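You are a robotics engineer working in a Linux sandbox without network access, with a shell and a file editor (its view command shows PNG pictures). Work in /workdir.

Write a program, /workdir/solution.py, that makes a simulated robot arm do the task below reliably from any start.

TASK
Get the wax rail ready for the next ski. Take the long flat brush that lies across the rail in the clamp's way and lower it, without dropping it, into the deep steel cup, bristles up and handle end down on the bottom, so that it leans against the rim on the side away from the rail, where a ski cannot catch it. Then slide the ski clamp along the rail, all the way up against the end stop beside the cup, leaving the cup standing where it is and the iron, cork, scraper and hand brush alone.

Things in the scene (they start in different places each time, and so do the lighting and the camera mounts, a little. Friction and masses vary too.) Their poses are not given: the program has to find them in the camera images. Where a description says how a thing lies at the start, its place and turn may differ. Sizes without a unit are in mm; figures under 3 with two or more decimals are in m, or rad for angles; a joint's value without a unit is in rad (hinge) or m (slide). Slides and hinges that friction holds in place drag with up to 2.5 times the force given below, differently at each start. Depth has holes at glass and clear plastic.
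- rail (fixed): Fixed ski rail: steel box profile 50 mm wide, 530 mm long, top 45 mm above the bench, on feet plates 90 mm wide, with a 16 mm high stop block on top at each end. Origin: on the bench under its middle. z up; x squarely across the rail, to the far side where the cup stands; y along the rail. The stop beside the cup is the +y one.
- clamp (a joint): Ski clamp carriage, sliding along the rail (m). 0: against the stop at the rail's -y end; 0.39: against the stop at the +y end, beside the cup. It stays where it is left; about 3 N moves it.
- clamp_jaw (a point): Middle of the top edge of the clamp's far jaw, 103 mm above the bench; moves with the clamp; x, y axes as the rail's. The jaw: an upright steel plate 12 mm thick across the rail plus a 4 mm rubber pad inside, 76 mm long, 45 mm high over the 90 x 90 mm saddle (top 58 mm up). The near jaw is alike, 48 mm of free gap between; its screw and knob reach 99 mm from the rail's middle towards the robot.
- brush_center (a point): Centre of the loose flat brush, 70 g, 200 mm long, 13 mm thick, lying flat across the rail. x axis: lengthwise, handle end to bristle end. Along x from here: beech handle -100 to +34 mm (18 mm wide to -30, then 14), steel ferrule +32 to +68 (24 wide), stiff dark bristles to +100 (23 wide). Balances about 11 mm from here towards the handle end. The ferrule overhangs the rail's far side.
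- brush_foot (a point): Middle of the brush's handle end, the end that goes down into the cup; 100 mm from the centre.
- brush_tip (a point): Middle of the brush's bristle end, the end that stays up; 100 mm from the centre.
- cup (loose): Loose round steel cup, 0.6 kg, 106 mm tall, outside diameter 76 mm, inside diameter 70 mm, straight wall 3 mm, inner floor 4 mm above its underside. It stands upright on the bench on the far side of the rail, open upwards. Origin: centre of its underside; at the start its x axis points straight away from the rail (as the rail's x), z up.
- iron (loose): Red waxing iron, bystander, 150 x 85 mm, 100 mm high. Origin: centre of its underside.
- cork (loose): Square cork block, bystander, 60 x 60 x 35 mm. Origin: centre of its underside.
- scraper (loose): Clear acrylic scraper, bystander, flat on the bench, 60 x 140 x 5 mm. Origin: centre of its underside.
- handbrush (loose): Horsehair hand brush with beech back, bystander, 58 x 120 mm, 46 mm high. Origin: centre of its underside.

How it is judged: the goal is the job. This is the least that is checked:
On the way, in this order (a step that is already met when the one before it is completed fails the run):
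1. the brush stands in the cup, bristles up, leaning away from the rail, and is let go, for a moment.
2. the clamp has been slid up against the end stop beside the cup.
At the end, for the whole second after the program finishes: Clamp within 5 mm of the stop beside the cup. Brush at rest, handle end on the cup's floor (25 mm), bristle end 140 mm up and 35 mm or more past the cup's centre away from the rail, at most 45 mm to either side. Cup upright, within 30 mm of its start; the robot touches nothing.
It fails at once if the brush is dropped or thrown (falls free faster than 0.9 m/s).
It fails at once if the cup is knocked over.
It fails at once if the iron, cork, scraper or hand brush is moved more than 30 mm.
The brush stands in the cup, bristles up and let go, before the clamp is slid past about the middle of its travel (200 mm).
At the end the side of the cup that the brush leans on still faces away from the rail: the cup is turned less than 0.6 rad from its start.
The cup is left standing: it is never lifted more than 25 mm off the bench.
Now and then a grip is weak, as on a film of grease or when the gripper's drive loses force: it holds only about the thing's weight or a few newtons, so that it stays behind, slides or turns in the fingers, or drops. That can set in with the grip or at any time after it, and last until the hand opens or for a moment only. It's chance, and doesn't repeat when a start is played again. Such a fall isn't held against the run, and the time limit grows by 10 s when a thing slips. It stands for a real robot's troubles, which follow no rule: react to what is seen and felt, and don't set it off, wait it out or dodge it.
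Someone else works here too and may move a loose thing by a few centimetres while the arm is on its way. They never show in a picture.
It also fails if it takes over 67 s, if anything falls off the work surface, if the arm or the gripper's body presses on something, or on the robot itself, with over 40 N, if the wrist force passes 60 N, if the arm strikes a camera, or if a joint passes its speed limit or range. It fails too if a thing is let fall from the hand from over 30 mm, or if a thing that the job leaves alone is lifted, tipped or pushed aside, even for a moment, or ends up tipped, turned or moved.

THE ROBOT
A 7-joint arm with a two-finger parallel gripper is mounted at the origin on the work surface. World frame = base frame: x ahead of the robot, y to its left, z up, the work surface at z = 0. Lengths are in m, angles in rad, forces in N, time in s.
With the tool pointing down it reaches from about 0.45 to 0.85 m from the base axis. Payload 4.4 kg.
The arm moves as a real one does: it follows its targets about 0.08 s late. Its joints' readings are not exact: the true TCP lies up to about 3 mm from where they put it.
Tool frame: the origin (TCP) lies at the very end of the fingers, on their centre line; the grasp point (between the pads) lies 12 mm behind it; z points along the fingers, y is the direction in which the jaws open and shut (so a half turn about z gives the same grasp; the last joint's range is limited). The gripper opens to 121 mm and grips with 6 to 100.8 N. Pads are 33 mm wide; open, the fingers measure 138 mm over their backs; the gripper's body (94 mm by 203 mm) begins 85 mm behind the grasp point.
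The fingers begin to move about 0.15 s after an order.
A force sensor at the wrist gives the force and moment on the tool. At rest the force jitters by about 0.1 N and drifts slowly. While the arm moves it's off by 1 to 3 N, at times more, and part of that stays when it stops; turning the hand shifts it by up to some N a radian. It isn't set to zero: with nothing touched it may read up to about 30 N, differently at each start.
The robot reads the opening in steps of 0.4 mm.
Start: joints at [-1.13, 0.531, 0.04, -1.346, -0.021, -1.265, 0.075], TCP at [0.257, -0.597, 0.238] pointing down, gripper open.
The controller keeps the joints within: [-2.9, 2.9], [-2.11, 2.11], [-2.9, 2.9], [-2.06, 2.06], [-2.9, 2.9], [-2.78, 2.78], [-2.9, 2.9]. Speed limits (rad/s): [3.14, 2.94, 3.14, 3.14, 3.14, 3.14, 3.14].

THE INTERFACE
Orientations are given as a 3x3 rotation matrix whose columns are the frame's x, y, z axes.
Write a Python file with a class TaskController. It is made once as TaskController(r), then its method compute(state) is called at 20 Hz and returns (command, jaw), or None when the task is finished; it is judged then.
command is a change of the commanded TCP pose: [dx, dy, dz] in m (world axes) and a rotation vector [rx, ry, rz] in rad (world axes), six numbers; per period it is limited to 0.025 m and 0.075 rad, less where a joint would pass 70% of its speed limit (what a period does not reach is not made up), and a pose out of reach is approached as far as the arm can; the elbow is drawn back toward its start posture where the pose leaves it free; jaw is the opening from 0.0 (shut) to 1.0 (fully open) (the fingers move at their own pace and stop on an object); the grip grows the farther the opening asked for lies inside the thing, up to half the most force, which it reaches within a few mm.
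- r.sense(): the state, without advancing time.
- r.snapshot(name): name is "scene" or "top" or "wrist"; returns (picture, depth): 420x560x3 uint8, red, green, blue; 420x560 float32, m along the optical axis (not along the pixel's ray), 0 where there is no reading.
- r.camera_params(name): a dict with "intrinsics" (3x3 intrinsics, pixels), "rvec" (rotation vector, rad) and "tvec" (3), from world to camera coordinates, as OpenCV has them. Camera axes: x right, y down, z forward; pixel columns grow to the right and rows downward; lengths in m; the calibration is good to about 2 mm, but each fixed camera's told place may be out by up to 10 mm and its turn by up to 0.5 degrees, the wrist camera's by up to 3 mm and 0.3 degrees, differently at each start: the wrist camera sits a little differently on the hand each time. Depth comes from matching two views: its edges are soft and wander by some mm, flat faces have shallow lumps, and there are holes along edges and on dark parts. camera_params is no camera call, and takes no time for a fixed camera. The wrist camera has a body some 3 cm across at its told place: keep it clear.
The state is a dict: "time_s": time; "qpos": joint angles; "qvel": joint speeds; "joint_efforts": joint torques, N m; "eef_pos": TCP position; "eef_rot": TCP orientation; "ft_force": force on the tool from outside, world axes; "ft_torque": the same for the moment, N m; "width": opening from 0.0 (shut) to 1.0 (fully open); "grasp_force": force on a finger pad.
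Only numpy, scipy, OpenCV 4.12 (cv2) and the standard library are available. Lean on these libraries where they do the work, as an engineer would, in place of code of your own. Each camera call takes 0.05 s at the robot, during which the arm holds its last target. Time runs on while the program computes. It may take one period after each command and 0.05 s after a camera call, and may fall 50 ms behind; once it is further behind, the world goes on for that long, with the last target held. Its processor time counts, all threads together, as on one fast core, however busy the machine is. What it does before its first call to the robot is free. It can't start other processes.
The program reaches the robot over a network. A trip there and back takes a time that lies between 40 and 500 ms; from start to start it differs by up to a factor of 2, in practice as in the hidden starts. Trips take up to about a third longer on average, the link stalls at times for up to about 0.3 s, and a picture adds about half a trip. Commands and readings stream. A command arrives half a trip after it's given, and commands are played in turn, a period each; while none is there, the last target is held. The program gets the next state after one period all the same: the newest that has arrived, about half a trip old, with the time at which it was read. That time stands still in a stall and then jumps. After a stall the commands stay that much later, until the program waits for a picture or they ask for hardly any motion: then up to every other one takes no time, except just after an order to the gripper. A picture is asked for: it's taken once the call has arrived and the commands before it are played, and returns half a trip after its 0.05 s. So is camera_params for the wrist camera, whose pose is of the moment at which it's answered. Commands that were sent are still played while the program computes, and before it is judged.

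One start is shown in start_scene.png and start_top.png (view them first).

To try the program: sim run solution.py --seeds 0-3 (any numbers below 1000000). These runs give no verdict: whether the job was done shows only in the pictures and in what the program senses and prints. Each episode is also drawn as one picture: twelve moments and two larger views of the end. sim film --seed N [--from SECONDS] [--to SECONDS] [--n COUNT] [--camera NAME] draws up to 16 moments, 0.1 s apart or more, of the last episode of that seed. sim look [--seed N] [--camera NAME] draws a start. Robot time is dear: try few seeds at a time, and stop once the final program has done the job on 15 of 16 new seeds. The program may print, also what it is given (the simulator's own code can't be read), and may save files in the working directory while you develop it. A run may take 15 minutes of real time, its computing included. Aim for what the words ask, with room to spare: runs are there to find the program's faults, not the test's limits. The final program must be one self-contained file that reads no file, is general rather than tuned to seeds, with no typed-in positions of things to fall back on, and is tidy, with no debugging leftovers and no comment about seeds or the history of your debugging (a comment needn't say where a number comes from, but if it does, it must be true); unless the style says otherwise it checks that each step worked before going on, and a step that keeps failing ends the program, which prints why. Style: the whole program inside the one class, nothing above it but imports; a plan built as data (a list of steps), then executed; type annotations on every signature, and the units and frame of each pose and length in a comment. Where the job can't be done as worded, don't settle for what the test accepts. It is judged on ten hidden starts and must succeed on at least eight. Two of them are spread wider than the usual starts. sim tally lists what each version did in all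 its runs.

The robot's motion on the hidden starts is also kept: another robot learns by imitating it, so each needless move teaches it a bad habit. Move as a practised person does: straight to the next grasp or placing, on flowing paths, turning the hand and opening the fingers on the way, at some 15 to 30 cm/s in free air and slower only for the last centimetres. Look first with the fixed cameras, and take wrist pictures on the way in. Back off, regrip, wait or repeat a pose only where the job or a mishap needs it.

View /workdir/start_scene.png

View /workdir/start_top.png

```bash
cd /workdir; ls -la; sim --help; sim run --help; sim look --help; sim film --help; nproc; python3 -V; python3 -c "import matplotlib"
```

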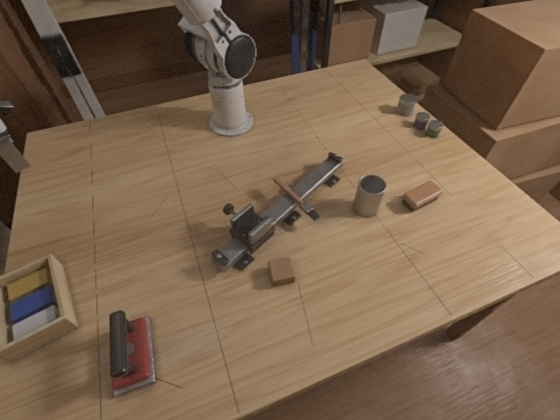

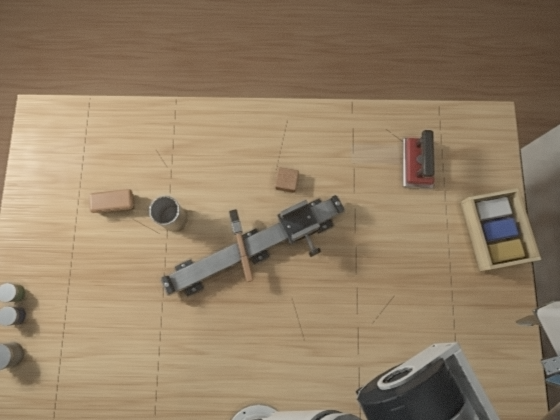

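```text
total 592
drwxr-xr-x  3 agent agent   4096 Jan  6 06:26 .
drwxr-xr-x 23 root  root    4096 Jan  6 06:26 ..
drwxr-xr-x  2 agent agent   4096 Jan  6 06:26 pics
-rw-r--r--  1 agent agent 309846 Jan  1  1970 start_scene.png
-rw-r--r--  1 agent agent 280301 Jan  1  1970 start_top.png
usage: sim [-h] {run,look,film,tally} ...

positional arguments:
  {run,look,film,tally}

options:
  -h, --help            show this help message and exit
usage: sim run [-h] [--seeds SEEDS] [--film] program

positional arguments:
  program

options:
  -h, --help     show this help message and exit
  --seeds SEEDS
  --film
usage: sim look [-h] [--seed SEED] [--camera CAMERA]

options:
  -h, --help       show this help message and exit
  --seed SEED
  --camera CAMERA
usage: sim film [-h] [--seed SEED] [--from START] [--to STOP] [--n N]
                [--camera CAMERA]

options:
  -h, --help       show this help message and exit
  --seed SEED
  --from START
  --to STOP
  --n N
  --camera CAMERA
4
Python 3.13.15
Traceback (most recent call last):
  File "<string>", line 1, in <module>
    import matplotlib
ModuleNotFoundError: No module named 'matplotlib'
```

```bash
cd /workdir; mkdir -p data; cat > grab.py <<'E'
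import numpy as np, pickle, time, os
class TaskController:
    def __init__(s, r):
        s.r=r
    def compute(s, st):
        r=s.r; d={'st':st}
        for n in ('scene','top','wrist'):
            t=r.sense()['time_s']
            d[n]=(r.snapshot(n), r.camera_params(n))
            print(n,t,r.sense()['time_s'])
        k=len(os.listdir('/workdir/data'))
        pickle.dump(d,open(f'/workdir/data/g{k}.pkl','wb'))
        if k==0: print(st, [d[n][1] for n in ('scene','top','wrist')])
        return None
E
sim run grab.py --seeds 0-0; ls data pics; sim tally
```

```text
seed 0: ran (1.84 s)
  peaks (forces smoothed over 0.04 s; joint_speed as a share of its limit): {'wrist_N': 0.03, 'joint_speed': 0.0}
  printed:
    scene 0.0 0.1167
    top 0.1167 0.2417
    wrist 0.2417 0.5167
    {'time_s': 0.0, 'qpos': array([-1.12970884,  0.53120559,  0.04038321, -1.3458267 , -0.02127193,
           -1.26502849,  0.07541583]), 'qvel': array([-0.00134715, -0.00057   , -0.00109648,  0.00024412,  0.00075929,
            0.00188759,  0.00025109]), 'joint_efforts': array([-1.84257051e-02, -4.98638691e+01, -2.15559622e+00,  1.81851809e+01,
           -1.03642965e+00, -9.88097314e-03,  1.81522337e-02]), 'eef_pos': array([ 0.25728273, -0.59689895,  0.23846034]), 'eef_rot': array([[ 3.95764368e-01, -9.18352083e-01,  1.27620169e-04],
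           [-9.18352090e-01, -3.95764354e-01,  1.18655141e-04],
           [-5.84596824e-05, -1.64159726e-04, -9.99999985e-01]]), 'ft_force': array([  9.71787285,  19.08441744, -31.99233968]), 'ft_torque': array([ 0.61265019, -0.02661488,  0.16680103]), 'grasp_force': 0.0, 'width': 1.0003137384412153} [{'intrinsics': array([[321.44557066,   0.        , 278.87291672],
           [  0.        , 321.44557066, 210.63668582],
           [  0.        ,   0.        ,   1.        ]]), 'rvec': array([ 2.10506949,  1.46400467, -0.48231021]), 'tvec': array([-0.17310748, -0.37338842,  1.26358777])}, {'intrinsics': array([[433.94273402,   0.        , 274.14797889],
           [  0.        , 433.94273402, 210.38092368],
           [  0.        ,   0.        ,   1.        ]]), 'rvec': array([ 2.13096479, -2.08935673,  0.22550525]), 'tvec': array([-0.0318113 ,  0.57327631,  1.12309345])}, {'intrinsics': array([[451.99823939,   0.        , 279.17245104],
           [  0.        , 451.99823939, 206.36037636],
           [  0.        ,   0.        ,   1.        ]]), 'rvec': array([-0.62247063,  3.01445594,  0.3412405 ]), 'tvec': array([0.01488982, 0.6043849 , 0.59925812])}]
1 run
data:
g0.pkl

pics:
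version 1, grab.py: 1 runs, on seeds 0; peak wrist force 0 N, highest fall 0 mm, largest shift of a thing to be left alone 0 mm
The program as it stands hasn't run.
```

```bash
cd /workdir; sim run grab.py --seeds 1-7 | grep -E "scene|top|wrist "; cat > v.py <<'E'
import pickle,numpy as np,cv2
def cloud(d,n):
    (im,z),c=d[n]; K=c['intrinsics'];R=cv2.Rodrigues(np.array(c['rvec']))[0];t=np.array(c['tvec'])
    v,u=np.mgrid[:420,:560]
    P=np.stack([(u-K[0,2])/K[0,0]*z,(v-K[1,2])/K[1,1]*z,z],-1)
    return (P-t)@R, z>0, -R.T@t, R
if __name__=='__main__':
  ims=[];ims2=[]
  for k in range(8):
    d=pickle.load(open(f'data/g{k}.pkl','rb'))
    for n in('scene','top','wrist'):
        P,ok,C,R=cloud(d,n)
        if n=='wrist':
            E=d['st']['eef_rot'];print('wrist in tool',E.T@(C-d['st']['eef_pos']),(E.T@R.T).round(3).tolist())
        else: print(k,n,C.round(3))
    ims.append(d['top'][0][0][:,:,::-1]);ims2.append(d['scene'][0][0][:,:,::-1])
  cv2.imwrite('pics/tops.png',np.vstack([np.hstack(ims[:3]),np.hstack(ims[3:6]),np.hstack(ims[6:]+[d['wrist'][0][0][:,:,::-1]])]))
  d=pickle.load(open(f'data/g0.pkl','rb'))
  o=[]
  for n in('scene','top'):
    P,ok,C,R=cloud(d,n)
    h=cv2.applyColorMap(np.clip((P[...,2]+.01)/.13*255,0,255).astype('uint8'),cv2.COLORMAP_TURBO);h[~ok]=0
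    o.append(np.vstack([d[n][0][0][:,:,::-1],h]))
  cv2.imwrite('pics/h.png',cv2.resize(np.hstack(o),None,fx=1.6,fy=1.6,interpolation=0))
E
python3 v.py
```

View /workdir/pics/tops.png

View /workdir/pics/h.png

```text
    scene 0.0 0.0833
    top 0.0833 0.2083
    wrist 0.2083 0.3583
    scene 0.0 0.2167
    top 0.2167 0.3417
    wrist 0.3417 0.525
    scene 0.0 0.0917
    top 0.0917 0.2
    wrist 0.2 0.3583
    scene 0.0 0.1083
    top 0.1083 0.2083
    wrist 0.2083 0.3833
    scene 0.0 0.1167
    top 0.1167 0.4583
    wrist 0.4583 0.675
    scene 0.0 0.1083
    top 0.1083 0.2667
    wrist 0.2667 0.4667
    scene 0.0 0.1167
    top 0.1167 0.2583
    wrist 0.2583 0.475
0 scene [ 1.051 -0.214  0.784]
0 top [ 0.325 -0.022  1.219]
wrist in tool [ 0.07297128 -0.01472204 -0.21066283] [[0.0, -0.975, -0.223], [1.0, 0.0, -0.001], [0.001, -0.223, 0.975]]
1 scene [ 1.041 -0.184  0.776]
1 top [ 0.349 -0.033  1.235]
wrist in tool [ 0.07296759 -0.01471872 -0.21066735] [[0.0, -0.975, -0.223], [1.0, 0.0, -0.001], [0.001, -0.223, 0.975]]
2 scene [ 1.037 -0.192  0.781]
2 top [3.190e-01 1.000e-03 1.197e+00]
wrist in tool [ 0.07296903 -0.01472098 -0.21067206] [[0.0, -0.975, -0.223], [1.0, 0.0, -0.001], [0.001, -0.223, 0.975]]
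3 scene [ 1.022 -0.185  0.775]
3 top [ 0.321 -0.03   1.203]
wrist in tool [ 0.07296238 -0.01471103 -0.21067084] [[0.0, -0.975, -0.223], [1.0, 0.0, -0.001], [0.001, -0.223, 0.975]]
4 scene [ 1.064 -0.195  0.774]
4 top [ 0.337 -0.029  1.219]
wrist in tool [ 0.07296633 -0.01471589 -0.21066602] [[0.0, -0.975, -0.223], [1.0, 0.0, -0.001], [0.001, -0.223, 0.975]]
5 scene [ 1.025 -0.205  0.757]
5 top [ 0.303 -0.022  1.207]
wrist in tool [ 0.0729768  -0.01472811 -0.21068177] [[0.0, -0.975, -0.223], [1.0, 0.0, -0.001], [0.001, -0.223, 0.975]]
6 scene [ 1.065 -0.191  0.779]
6 top [ 0.325 -0.022  1.228]
wrist in tool [ 0.07297417 -0.01471659 -0.21067188] [[0.0, -0.975, -0.223], [1.0, 0.0, -0.001], [0.001, -0.223, 0.975]]
7 scene [ 1.054 -0.183  0.789]
7 top [ 0.315 -0.016  1.198]
wrist in tool [ 0.07296885 -0.01473095 -0.21066156] [[0.0, -0.975, -0.223], [1.0, 0.0, -0.001], [0.001, -0.223, 0.975]]
```

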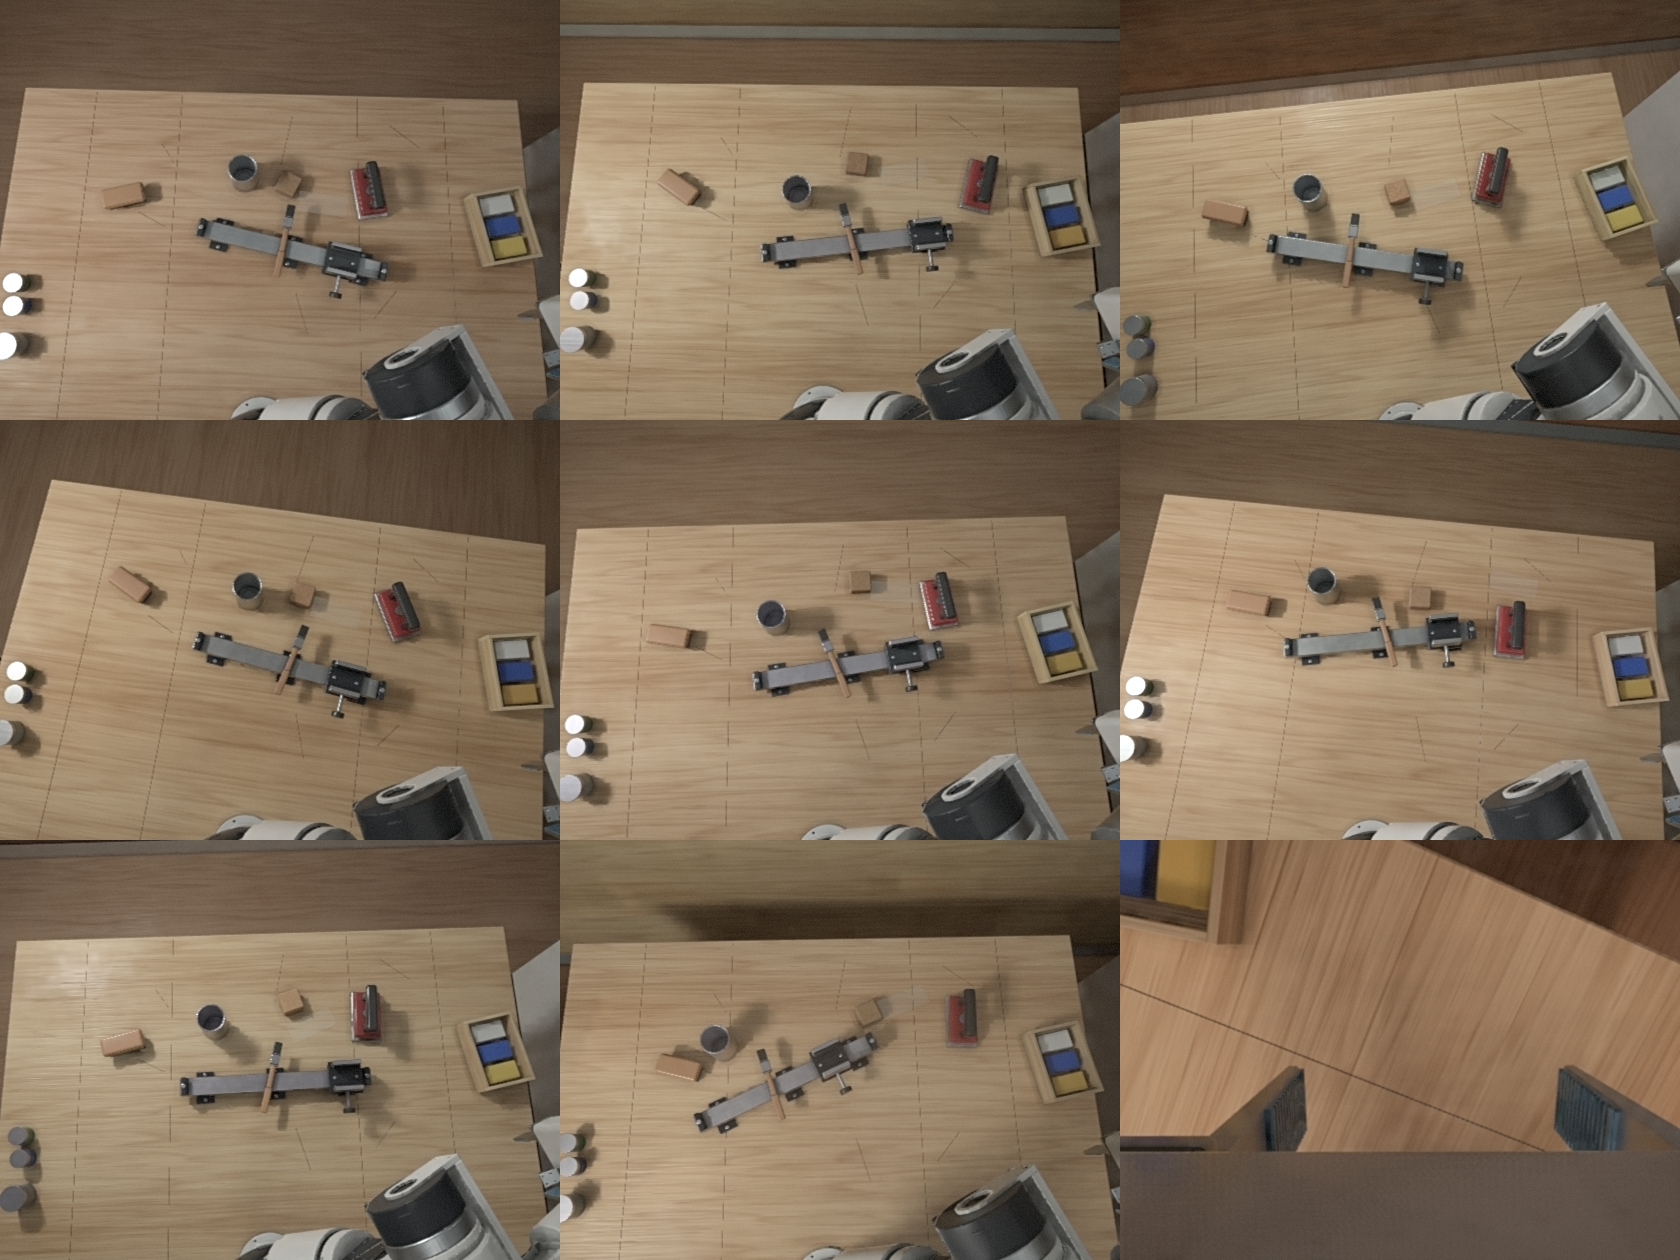

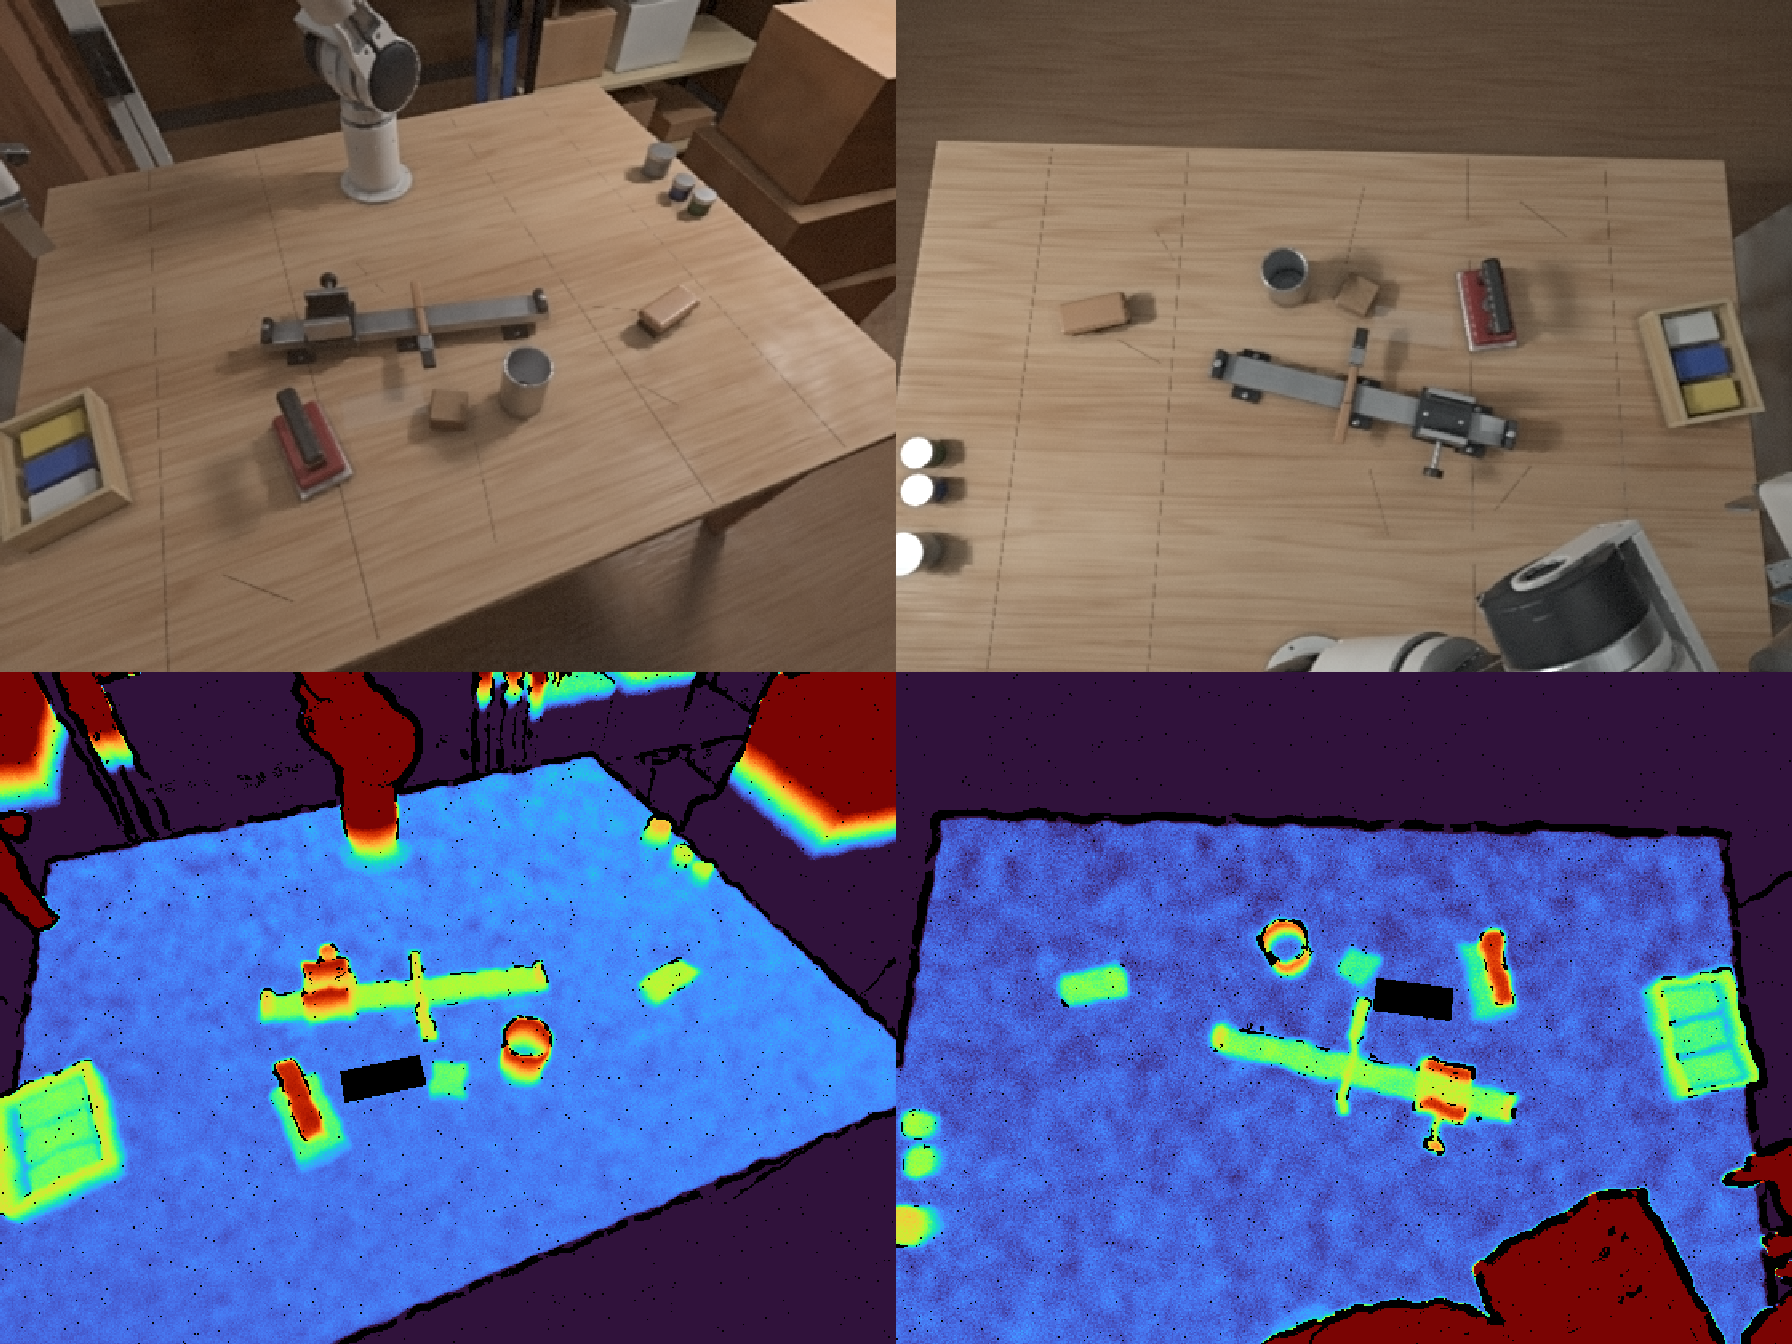

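```bash
cd /workdir; cat > v2.py <<'E'
from v import *
from scipy import ndimage as ni
from scipy.spatial.transform import Rotation as Ro
def level(P,ok,C):
    m=ok&(abs(P[...,2])<.03)&(P[...,0]>.15)&(P[...,0]<.9)&(abs(P[...,1])<.6)
    Q=P[m][::7];w=np.ones(len(Q),bool)
    for t in(.012,.006,.005):
        A=np.c_[Q[:,:2],np.ones(len(Q))];c=np.linalg.lstsq(A[w],Q[w,2],rcond=None)[0];w=abs(A@c-Q[:,2])<t
    R=Ro.from_rotvec([-c[1],c[0],0]).as_matrix()
    P=(P-C)@R.T+C
    dz=np.median(((Q[w]-C)@R.T+C)[:,2]);P[...,2]-=dz
    return P,c,dz,(A@c-Q[:,2])[w].std()
o=[]
for k in range(8):
    d=pickle.load(open(f'data/g{k}.pkl','rb'));row=[]
    for n in('top','scene'):
        P,ok,C,R=cloud(d,n);P,c,dz,sd=level(P,ok,C)
        m=ok&(P[...,2]>.03)&(P[...,2]<.13)&(P[...,0]>.25)&(P[...,0]<1)&(abs(P[...,1])<.55)
        l,N=ni.label(ni.binary_closing(m));b=np.argmax(np.bincount(l.ravel())[1:])+1
        Q=P[(l==b)&m];Q2=Q[abs(Q[:,2]-.045)<.005]
        vx,vy,x0,y0=cv2.fitLine(Q2[:,:2].astype('f4'),cv2.DIST_WELSCH,.03,.001,.001).ravel()
        ey=np.array([vx,vy])*np.sign(vy);ex=np.array([ey[1],-ey[0]])
        s=(Q[:,:2]-[x0,y0])@ey;c0=np.array([x0,y0])+ey*(s.max()+s.min())/2
        print(k,n,c.round(4),round(dz,4),round(sd,4),c0.round(3),np.arctan2(ex[1],ex[0]).round(3),np.ptp(s).round(3))
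        Q=P[ok];col=d[n][0][0][ok];x=(Q[:,:2]-c0)@ex;y=(Q[:,:2]-c0)@ey
        im=np.zeros((400,700,3),'uint8');hc=cv2.applyColorMap(np.clip(Q[:,2]/.12*255,0,255).astype('uint8'),cv2.COLORMAP_TURBO)[:,0]
        for i in np.argsort(Q[:,2]):
            if -.15<x[i]<.25 and abs(y[i])<.35 and .008<Q[i,2]<.15: cv2.circle(im,(int(350-y[i]*1000),int(250-x[i]*1000)),1,hc[i].tolist(),-1)
        im[::50]=90;im[:,::50]=90
        row.append(im)
    o.append(np.hstack(row))
cv2.imwrite('pics/h.png',np.vstack(o[:4]))
E
python3 v2.py
```

View /workdir/pics/h.png

```text
0 top [-0.003   0.      0.0058] 0.0048 0.0024 [ 0.473 -0.065] -0.218 0.533
0 scene [-0.0037  0.0063  0.013 ] 0.0078 0.0019 [ 0.476 -0.078] -0.207 0.528
1 top [-0.0029 -0.0065  0.0029] 0.0021 0.0024 [ 0.468 -0.086] 0.12 0.532
1 scene [ 0.0013 -0.0025 -0.0029] -0.001 0.0019 [ 0.471 -0.079] 0.14 0.54
2 top [-0.0016  0.0069 -0.0026] -0.0031 0.0024 [0.46  0.061] -0.265 0.534
2 scene [ 0.0019  0.0035 -0.0051] -0.0038 0.0019 [0.476 0.055] -0.247 0.536
3 top [0.0012 0.0021 0.0047] 0.0049 0.0024 [ 0.48  -0.048] -0.124 0.538
3 scene [-0.0022  0.0068  0.0003] -0.0033 0.0019 [ 0.479 -0.047] -0.113 0.537
4 top [-0.0021  0.002  -0.0084] -0.0091 0.0024 [ 0.494 -0.069] 0.129 0.539
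4 scene [-0.0059 -0.0013  0.0085] 0.0025 0.0019 [ 0.501 -0.065] 0.153 0.534
5 top [ 0.0069 -0.0009 -0.0034] -0.0013 0.0024 [0.542 0.036] 0.204 0.53
5 scene [-0.0047  0.0025  0.0058] 0.0005 0.0018 [0.557 0.046] 0.209 0.545
6 top [-0.0007 -0.0002 -0.0063] -0.0065 0.0025 [ 0.484 -0.028] 0.014 0.538
6 scene [-0.003 -0.004  0.005] 0.0025 0.0019 [ 0.495 -0.027] 0.049 0.542
7 top [ 0.0025 -0.005  -0.0007] 0.0002 0.0024 [0.502 0.101] 0.428 0.535
7 scene [0.0026 0.002  0.0041] 0.0065 0.0019 [0.508 0.106] 0.432 0.555
```

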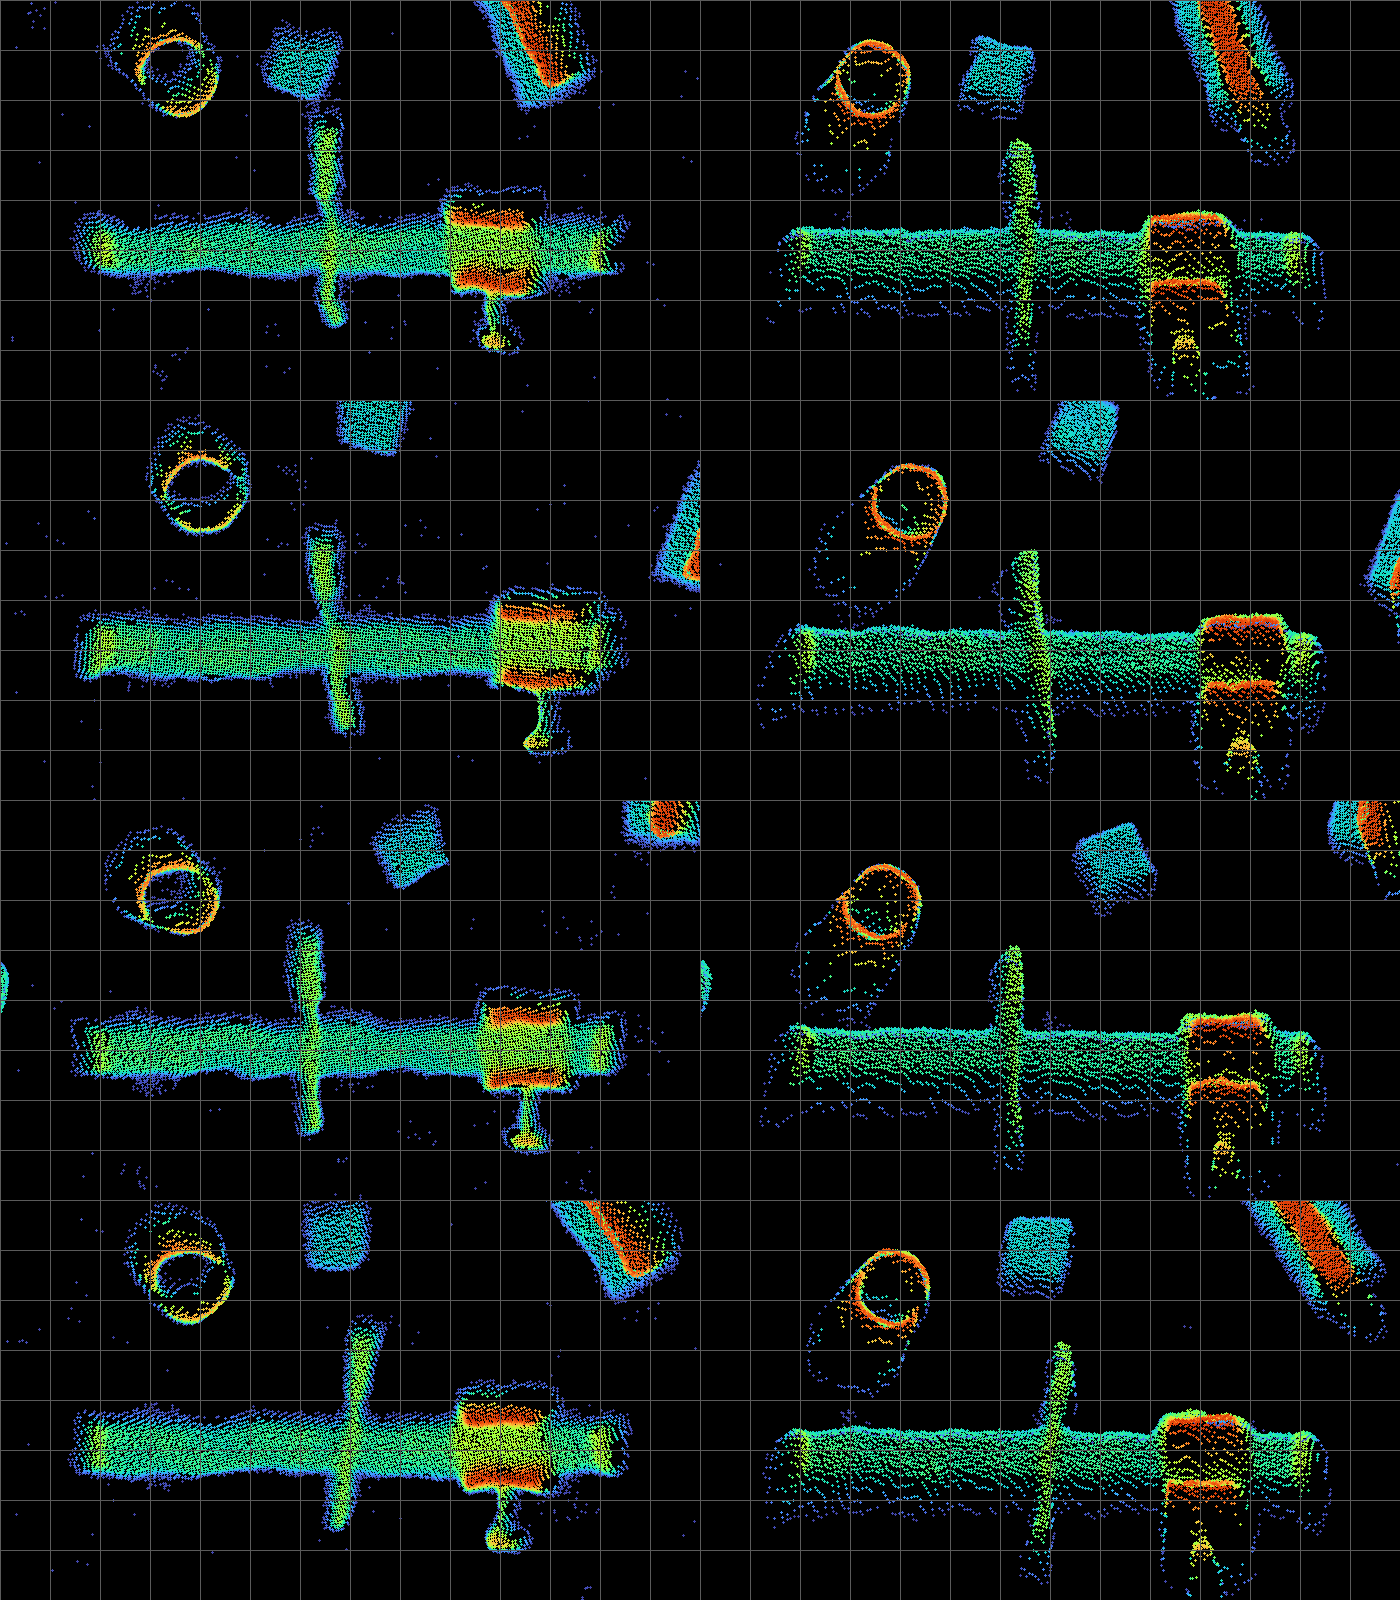

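```bash
cd /workdir; cat > ex.py <<'E'
import numpy as np, pickle
from scipy.spatial.transform import Rotation as Ro
class TaskController:
    def __init__(s, r):
        s.r=r; s.g=None; s.log=[]; s.pics={}; s.jaw=1.
    def compute(s, st):
        s.st=st
        if s.g is None:
            s.p=st['eef_pos'].copy(); s.R=Ro.from_matrix(st['eef_rot']); s.g=s.run()
        c=next(s.g,None)
        s.log.append((st,s.p.copy(),s.R.as_matrix(),s.jaw))
        if c is None:
            pickle.dump((s.log,s.pics),open('/workdir/ex.pkl','wb')); return None
        return c,s.jaw
    def move(s,p,R,T):
        p0,R0=s.p.copy(),s.R; w=(R*R0.inv()).as_rotvec(); n=int(T*20)
        for i in range(1,n+1):
            u=i/n;u=u*u*(3-2*u)
            q=p0+(p-p0)*u;Q=Ro.from_rotvec(w*u)*R0
            c=np.r_[q-s.p,(Q*s.R.inv()).as_rotvec()];s.p,s.R=q,Q
            yield c
    def wait(s,n):
        for i in range(n): yield np.zeros(6)
    def snap(s,k,names=('wrist','scene','top')):
        d={'st0':s.r.sense()}
        for n in names: d[n]=(s.r.snapshot(n),s.r.camera_params(n)); d['st_'+n]=s.r.sense()
        d['st']=s.r.sense(); s.pics[k]=d
    def run(s):
        yaw=-.215;Z=Ro.from_euler('z',yaw)
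        W=lambda x,y,z: Z.apply([x,y,z])+[.475,-.07,0]
        T=lambda t,dy=0: Ro.from_euler('z',yaw+dy)*Ro.from_euler('y',-np.radians(t))*Ro.from_euler('x',np.pi)
        s.snap('start')
        s.jaw=.6
        yield from s.move(W(.08,-.04,.16),T(-18,.05),3); s.snap('look0',('wrist',)); yield from s.wait(6); s.snap('look')
        yield from s.move(W(.08,.025,.10),T(-18,.05),1); yield from s.wait(4); s.snap('pre')
        yield from s.move(W(.068,.025,.038),T(-18,.05),1); yield from s.wait(4); s.snap('at')
        s.jaw=0;yield from s.wait(20); s.snap('closed')
        yield from s.move(W(.068,.025,.12),T(-18,.05),1); s.snap('lift')
        yield from s.move(W(.22,.17,.27),T(54),2); yield from s.wait(6); s.snap('over')
        yield from s.move(W(.205,.17,.17),T(54),1.5); yield from s.wait(6); s.snap('in')
        yield from s.move(W(.203,.17,.135),T(54),2); yield from s.wait(6); s.snap('down')
        s.jaw=.5;yield from s.wait(16); s.snap('open')
        yield from s.move(W(.12,.17,.21),T(45),1); s.snap('back')
        s.jaw=0
        yield from s.move(W(.03,-.21,.14),T(0),2.5); s.snap('cl')
        yield from s.move(W(.03,-.21,.08),T(0),1); 
        yield from s.move(W(.03,.125,.08),T(0),3);yield from s.wait(6);s.snap('end')
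        f0=s.st['ft_force']
        for i in range(150):
            if np.linalg.norm(s.st['ft_force']-f0)>15:break
            d=Z.apply([0,.0005,0]);s.p=s.p+d;yield np.r_[d,0,0,0]
        yield from s.wait(10);s.snap('stop')
        yield from s.move(s.p+Z.apply([0,-.02,.08]),T(0),1);s.snap('fin')
E
sim run ex.py --seeds 0; ls pics
```

```text
seed 0: stopped at 35.98 s: the program stopped with an error, or used up its computing time (35.98 s)
  peaks (forces smoothed over 0.04 s; joint_speed as a share of its limit): {'wrist_N': 31.24, 'joint_speed': 0.5}
  printed:
    Traceback (most recent call last):
      File "/workdir/ex.py", line 13, in compute
        pickle.dump((s.log,s.pics),open('/workdir/ex.pkl','wb')); return None
        ~~~~~~~~~~~^^^^^^^^^^^^^^^^^^^^^^^^^^^^^^^^^^^^^^^^^^^^^
    OSError: [Errno 27] File too large
seed 0 drawn, picture: /workdir/pics/film_9_0.png
1 run
film_9_0.png
h.png
tops.png
```

View /workdir/pics/film_9_0.png

```bash
cd /workdir; ls -la ex.pkl; sim tally; python3 - <<'E'
import pickle,io
# salvage what was written
class U(pickle._Unpickler): pass
u=U(open('ex.pkl','rb'))
try:u.load()
except Exception as e: print(repr(e))
st=u.metastack+[u.stack]
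print([[type(x).__name__ for x in s][:14] for s in st])
log=st[0][0]; print(len(log))
pics={}
for s in st[1:2]:
    pics=dict(zip(s[::2],s[1::2]))
print(pics.keys())
pickle.dump((log,pics),open('ex2.pkl','wb'))
E
```

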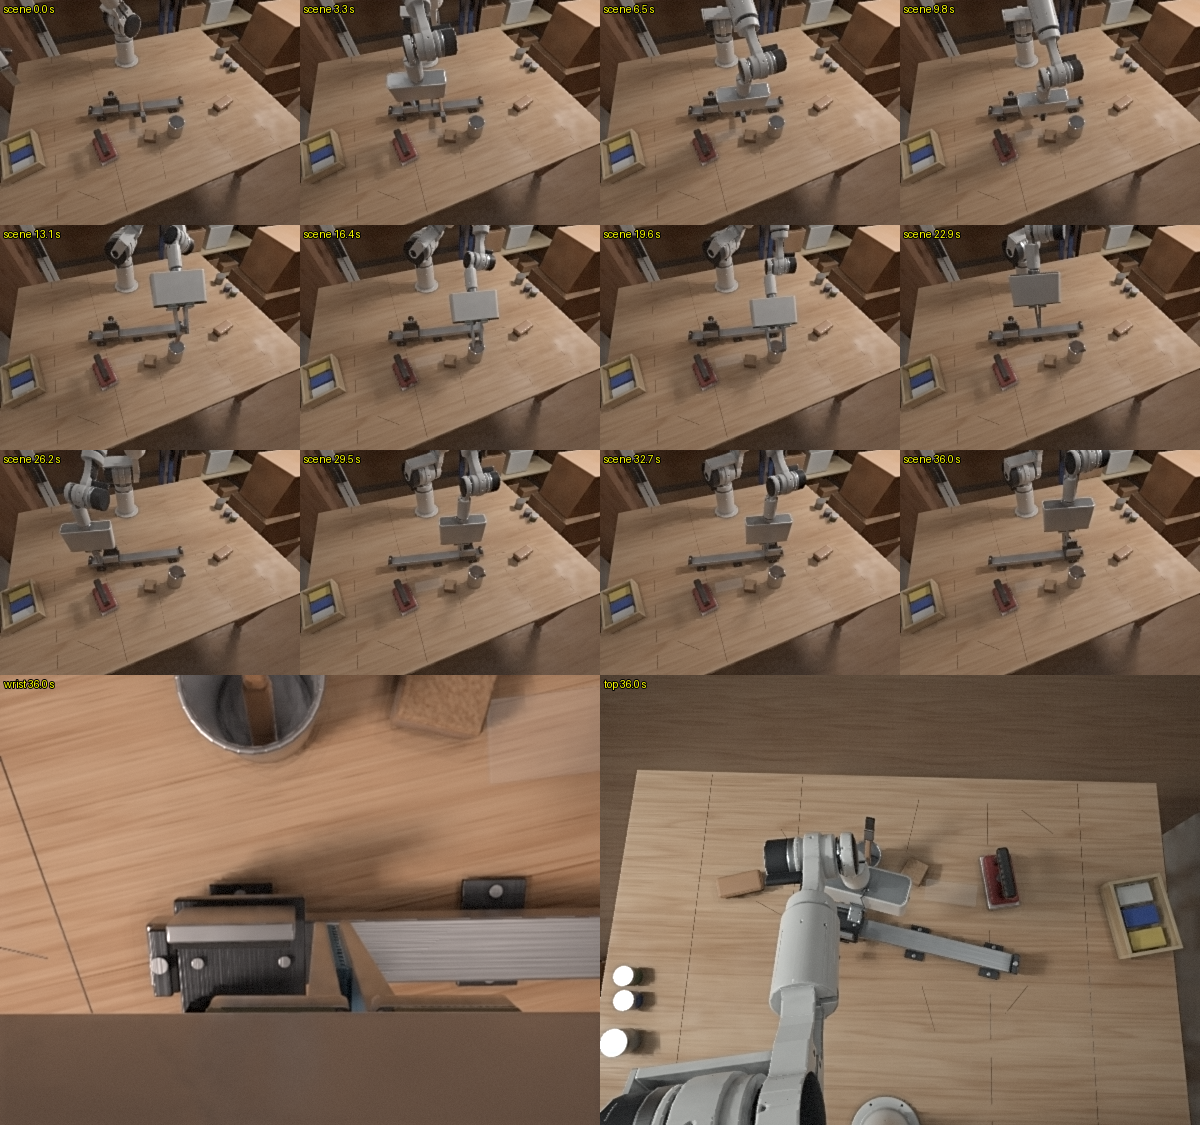

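```text
-rw-r--r-- 1 agent agent 67108864 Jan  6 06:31 ex.pkl
version 1, grab.py: 8 runs, on seeds 0-7; peak wrist force 0 N, highest fall 0 mm, largest shift of a thing to be left alone 0 mm
version 2, ex.py: 1 runs, on seeds 0; peak wrist force 31 N, highest fall 0 mm, largest shift of a thing to be left alone 0 mm
The program as it stands hasn't run.
EOFError()
[['list', 'dict'], ['str', 'dict', 'str', 'dict', 'str', 'dict', 'str', 'dict', 'str', 'dict', 'str', 'dict', 'str', 'dict'], ['str', 'dict', 'str', 'ndarray', 'ndarray'], ['int', 'tuple', 'Float32DType', 'bool', 'bytes']]
558
dict_keys(['start', 'look0', 'look', 'pre', 'at', 'closed', 'lift', 'over', 'in', 'down', 'open', 'back', 'cl', 'end', 'stop'])
```

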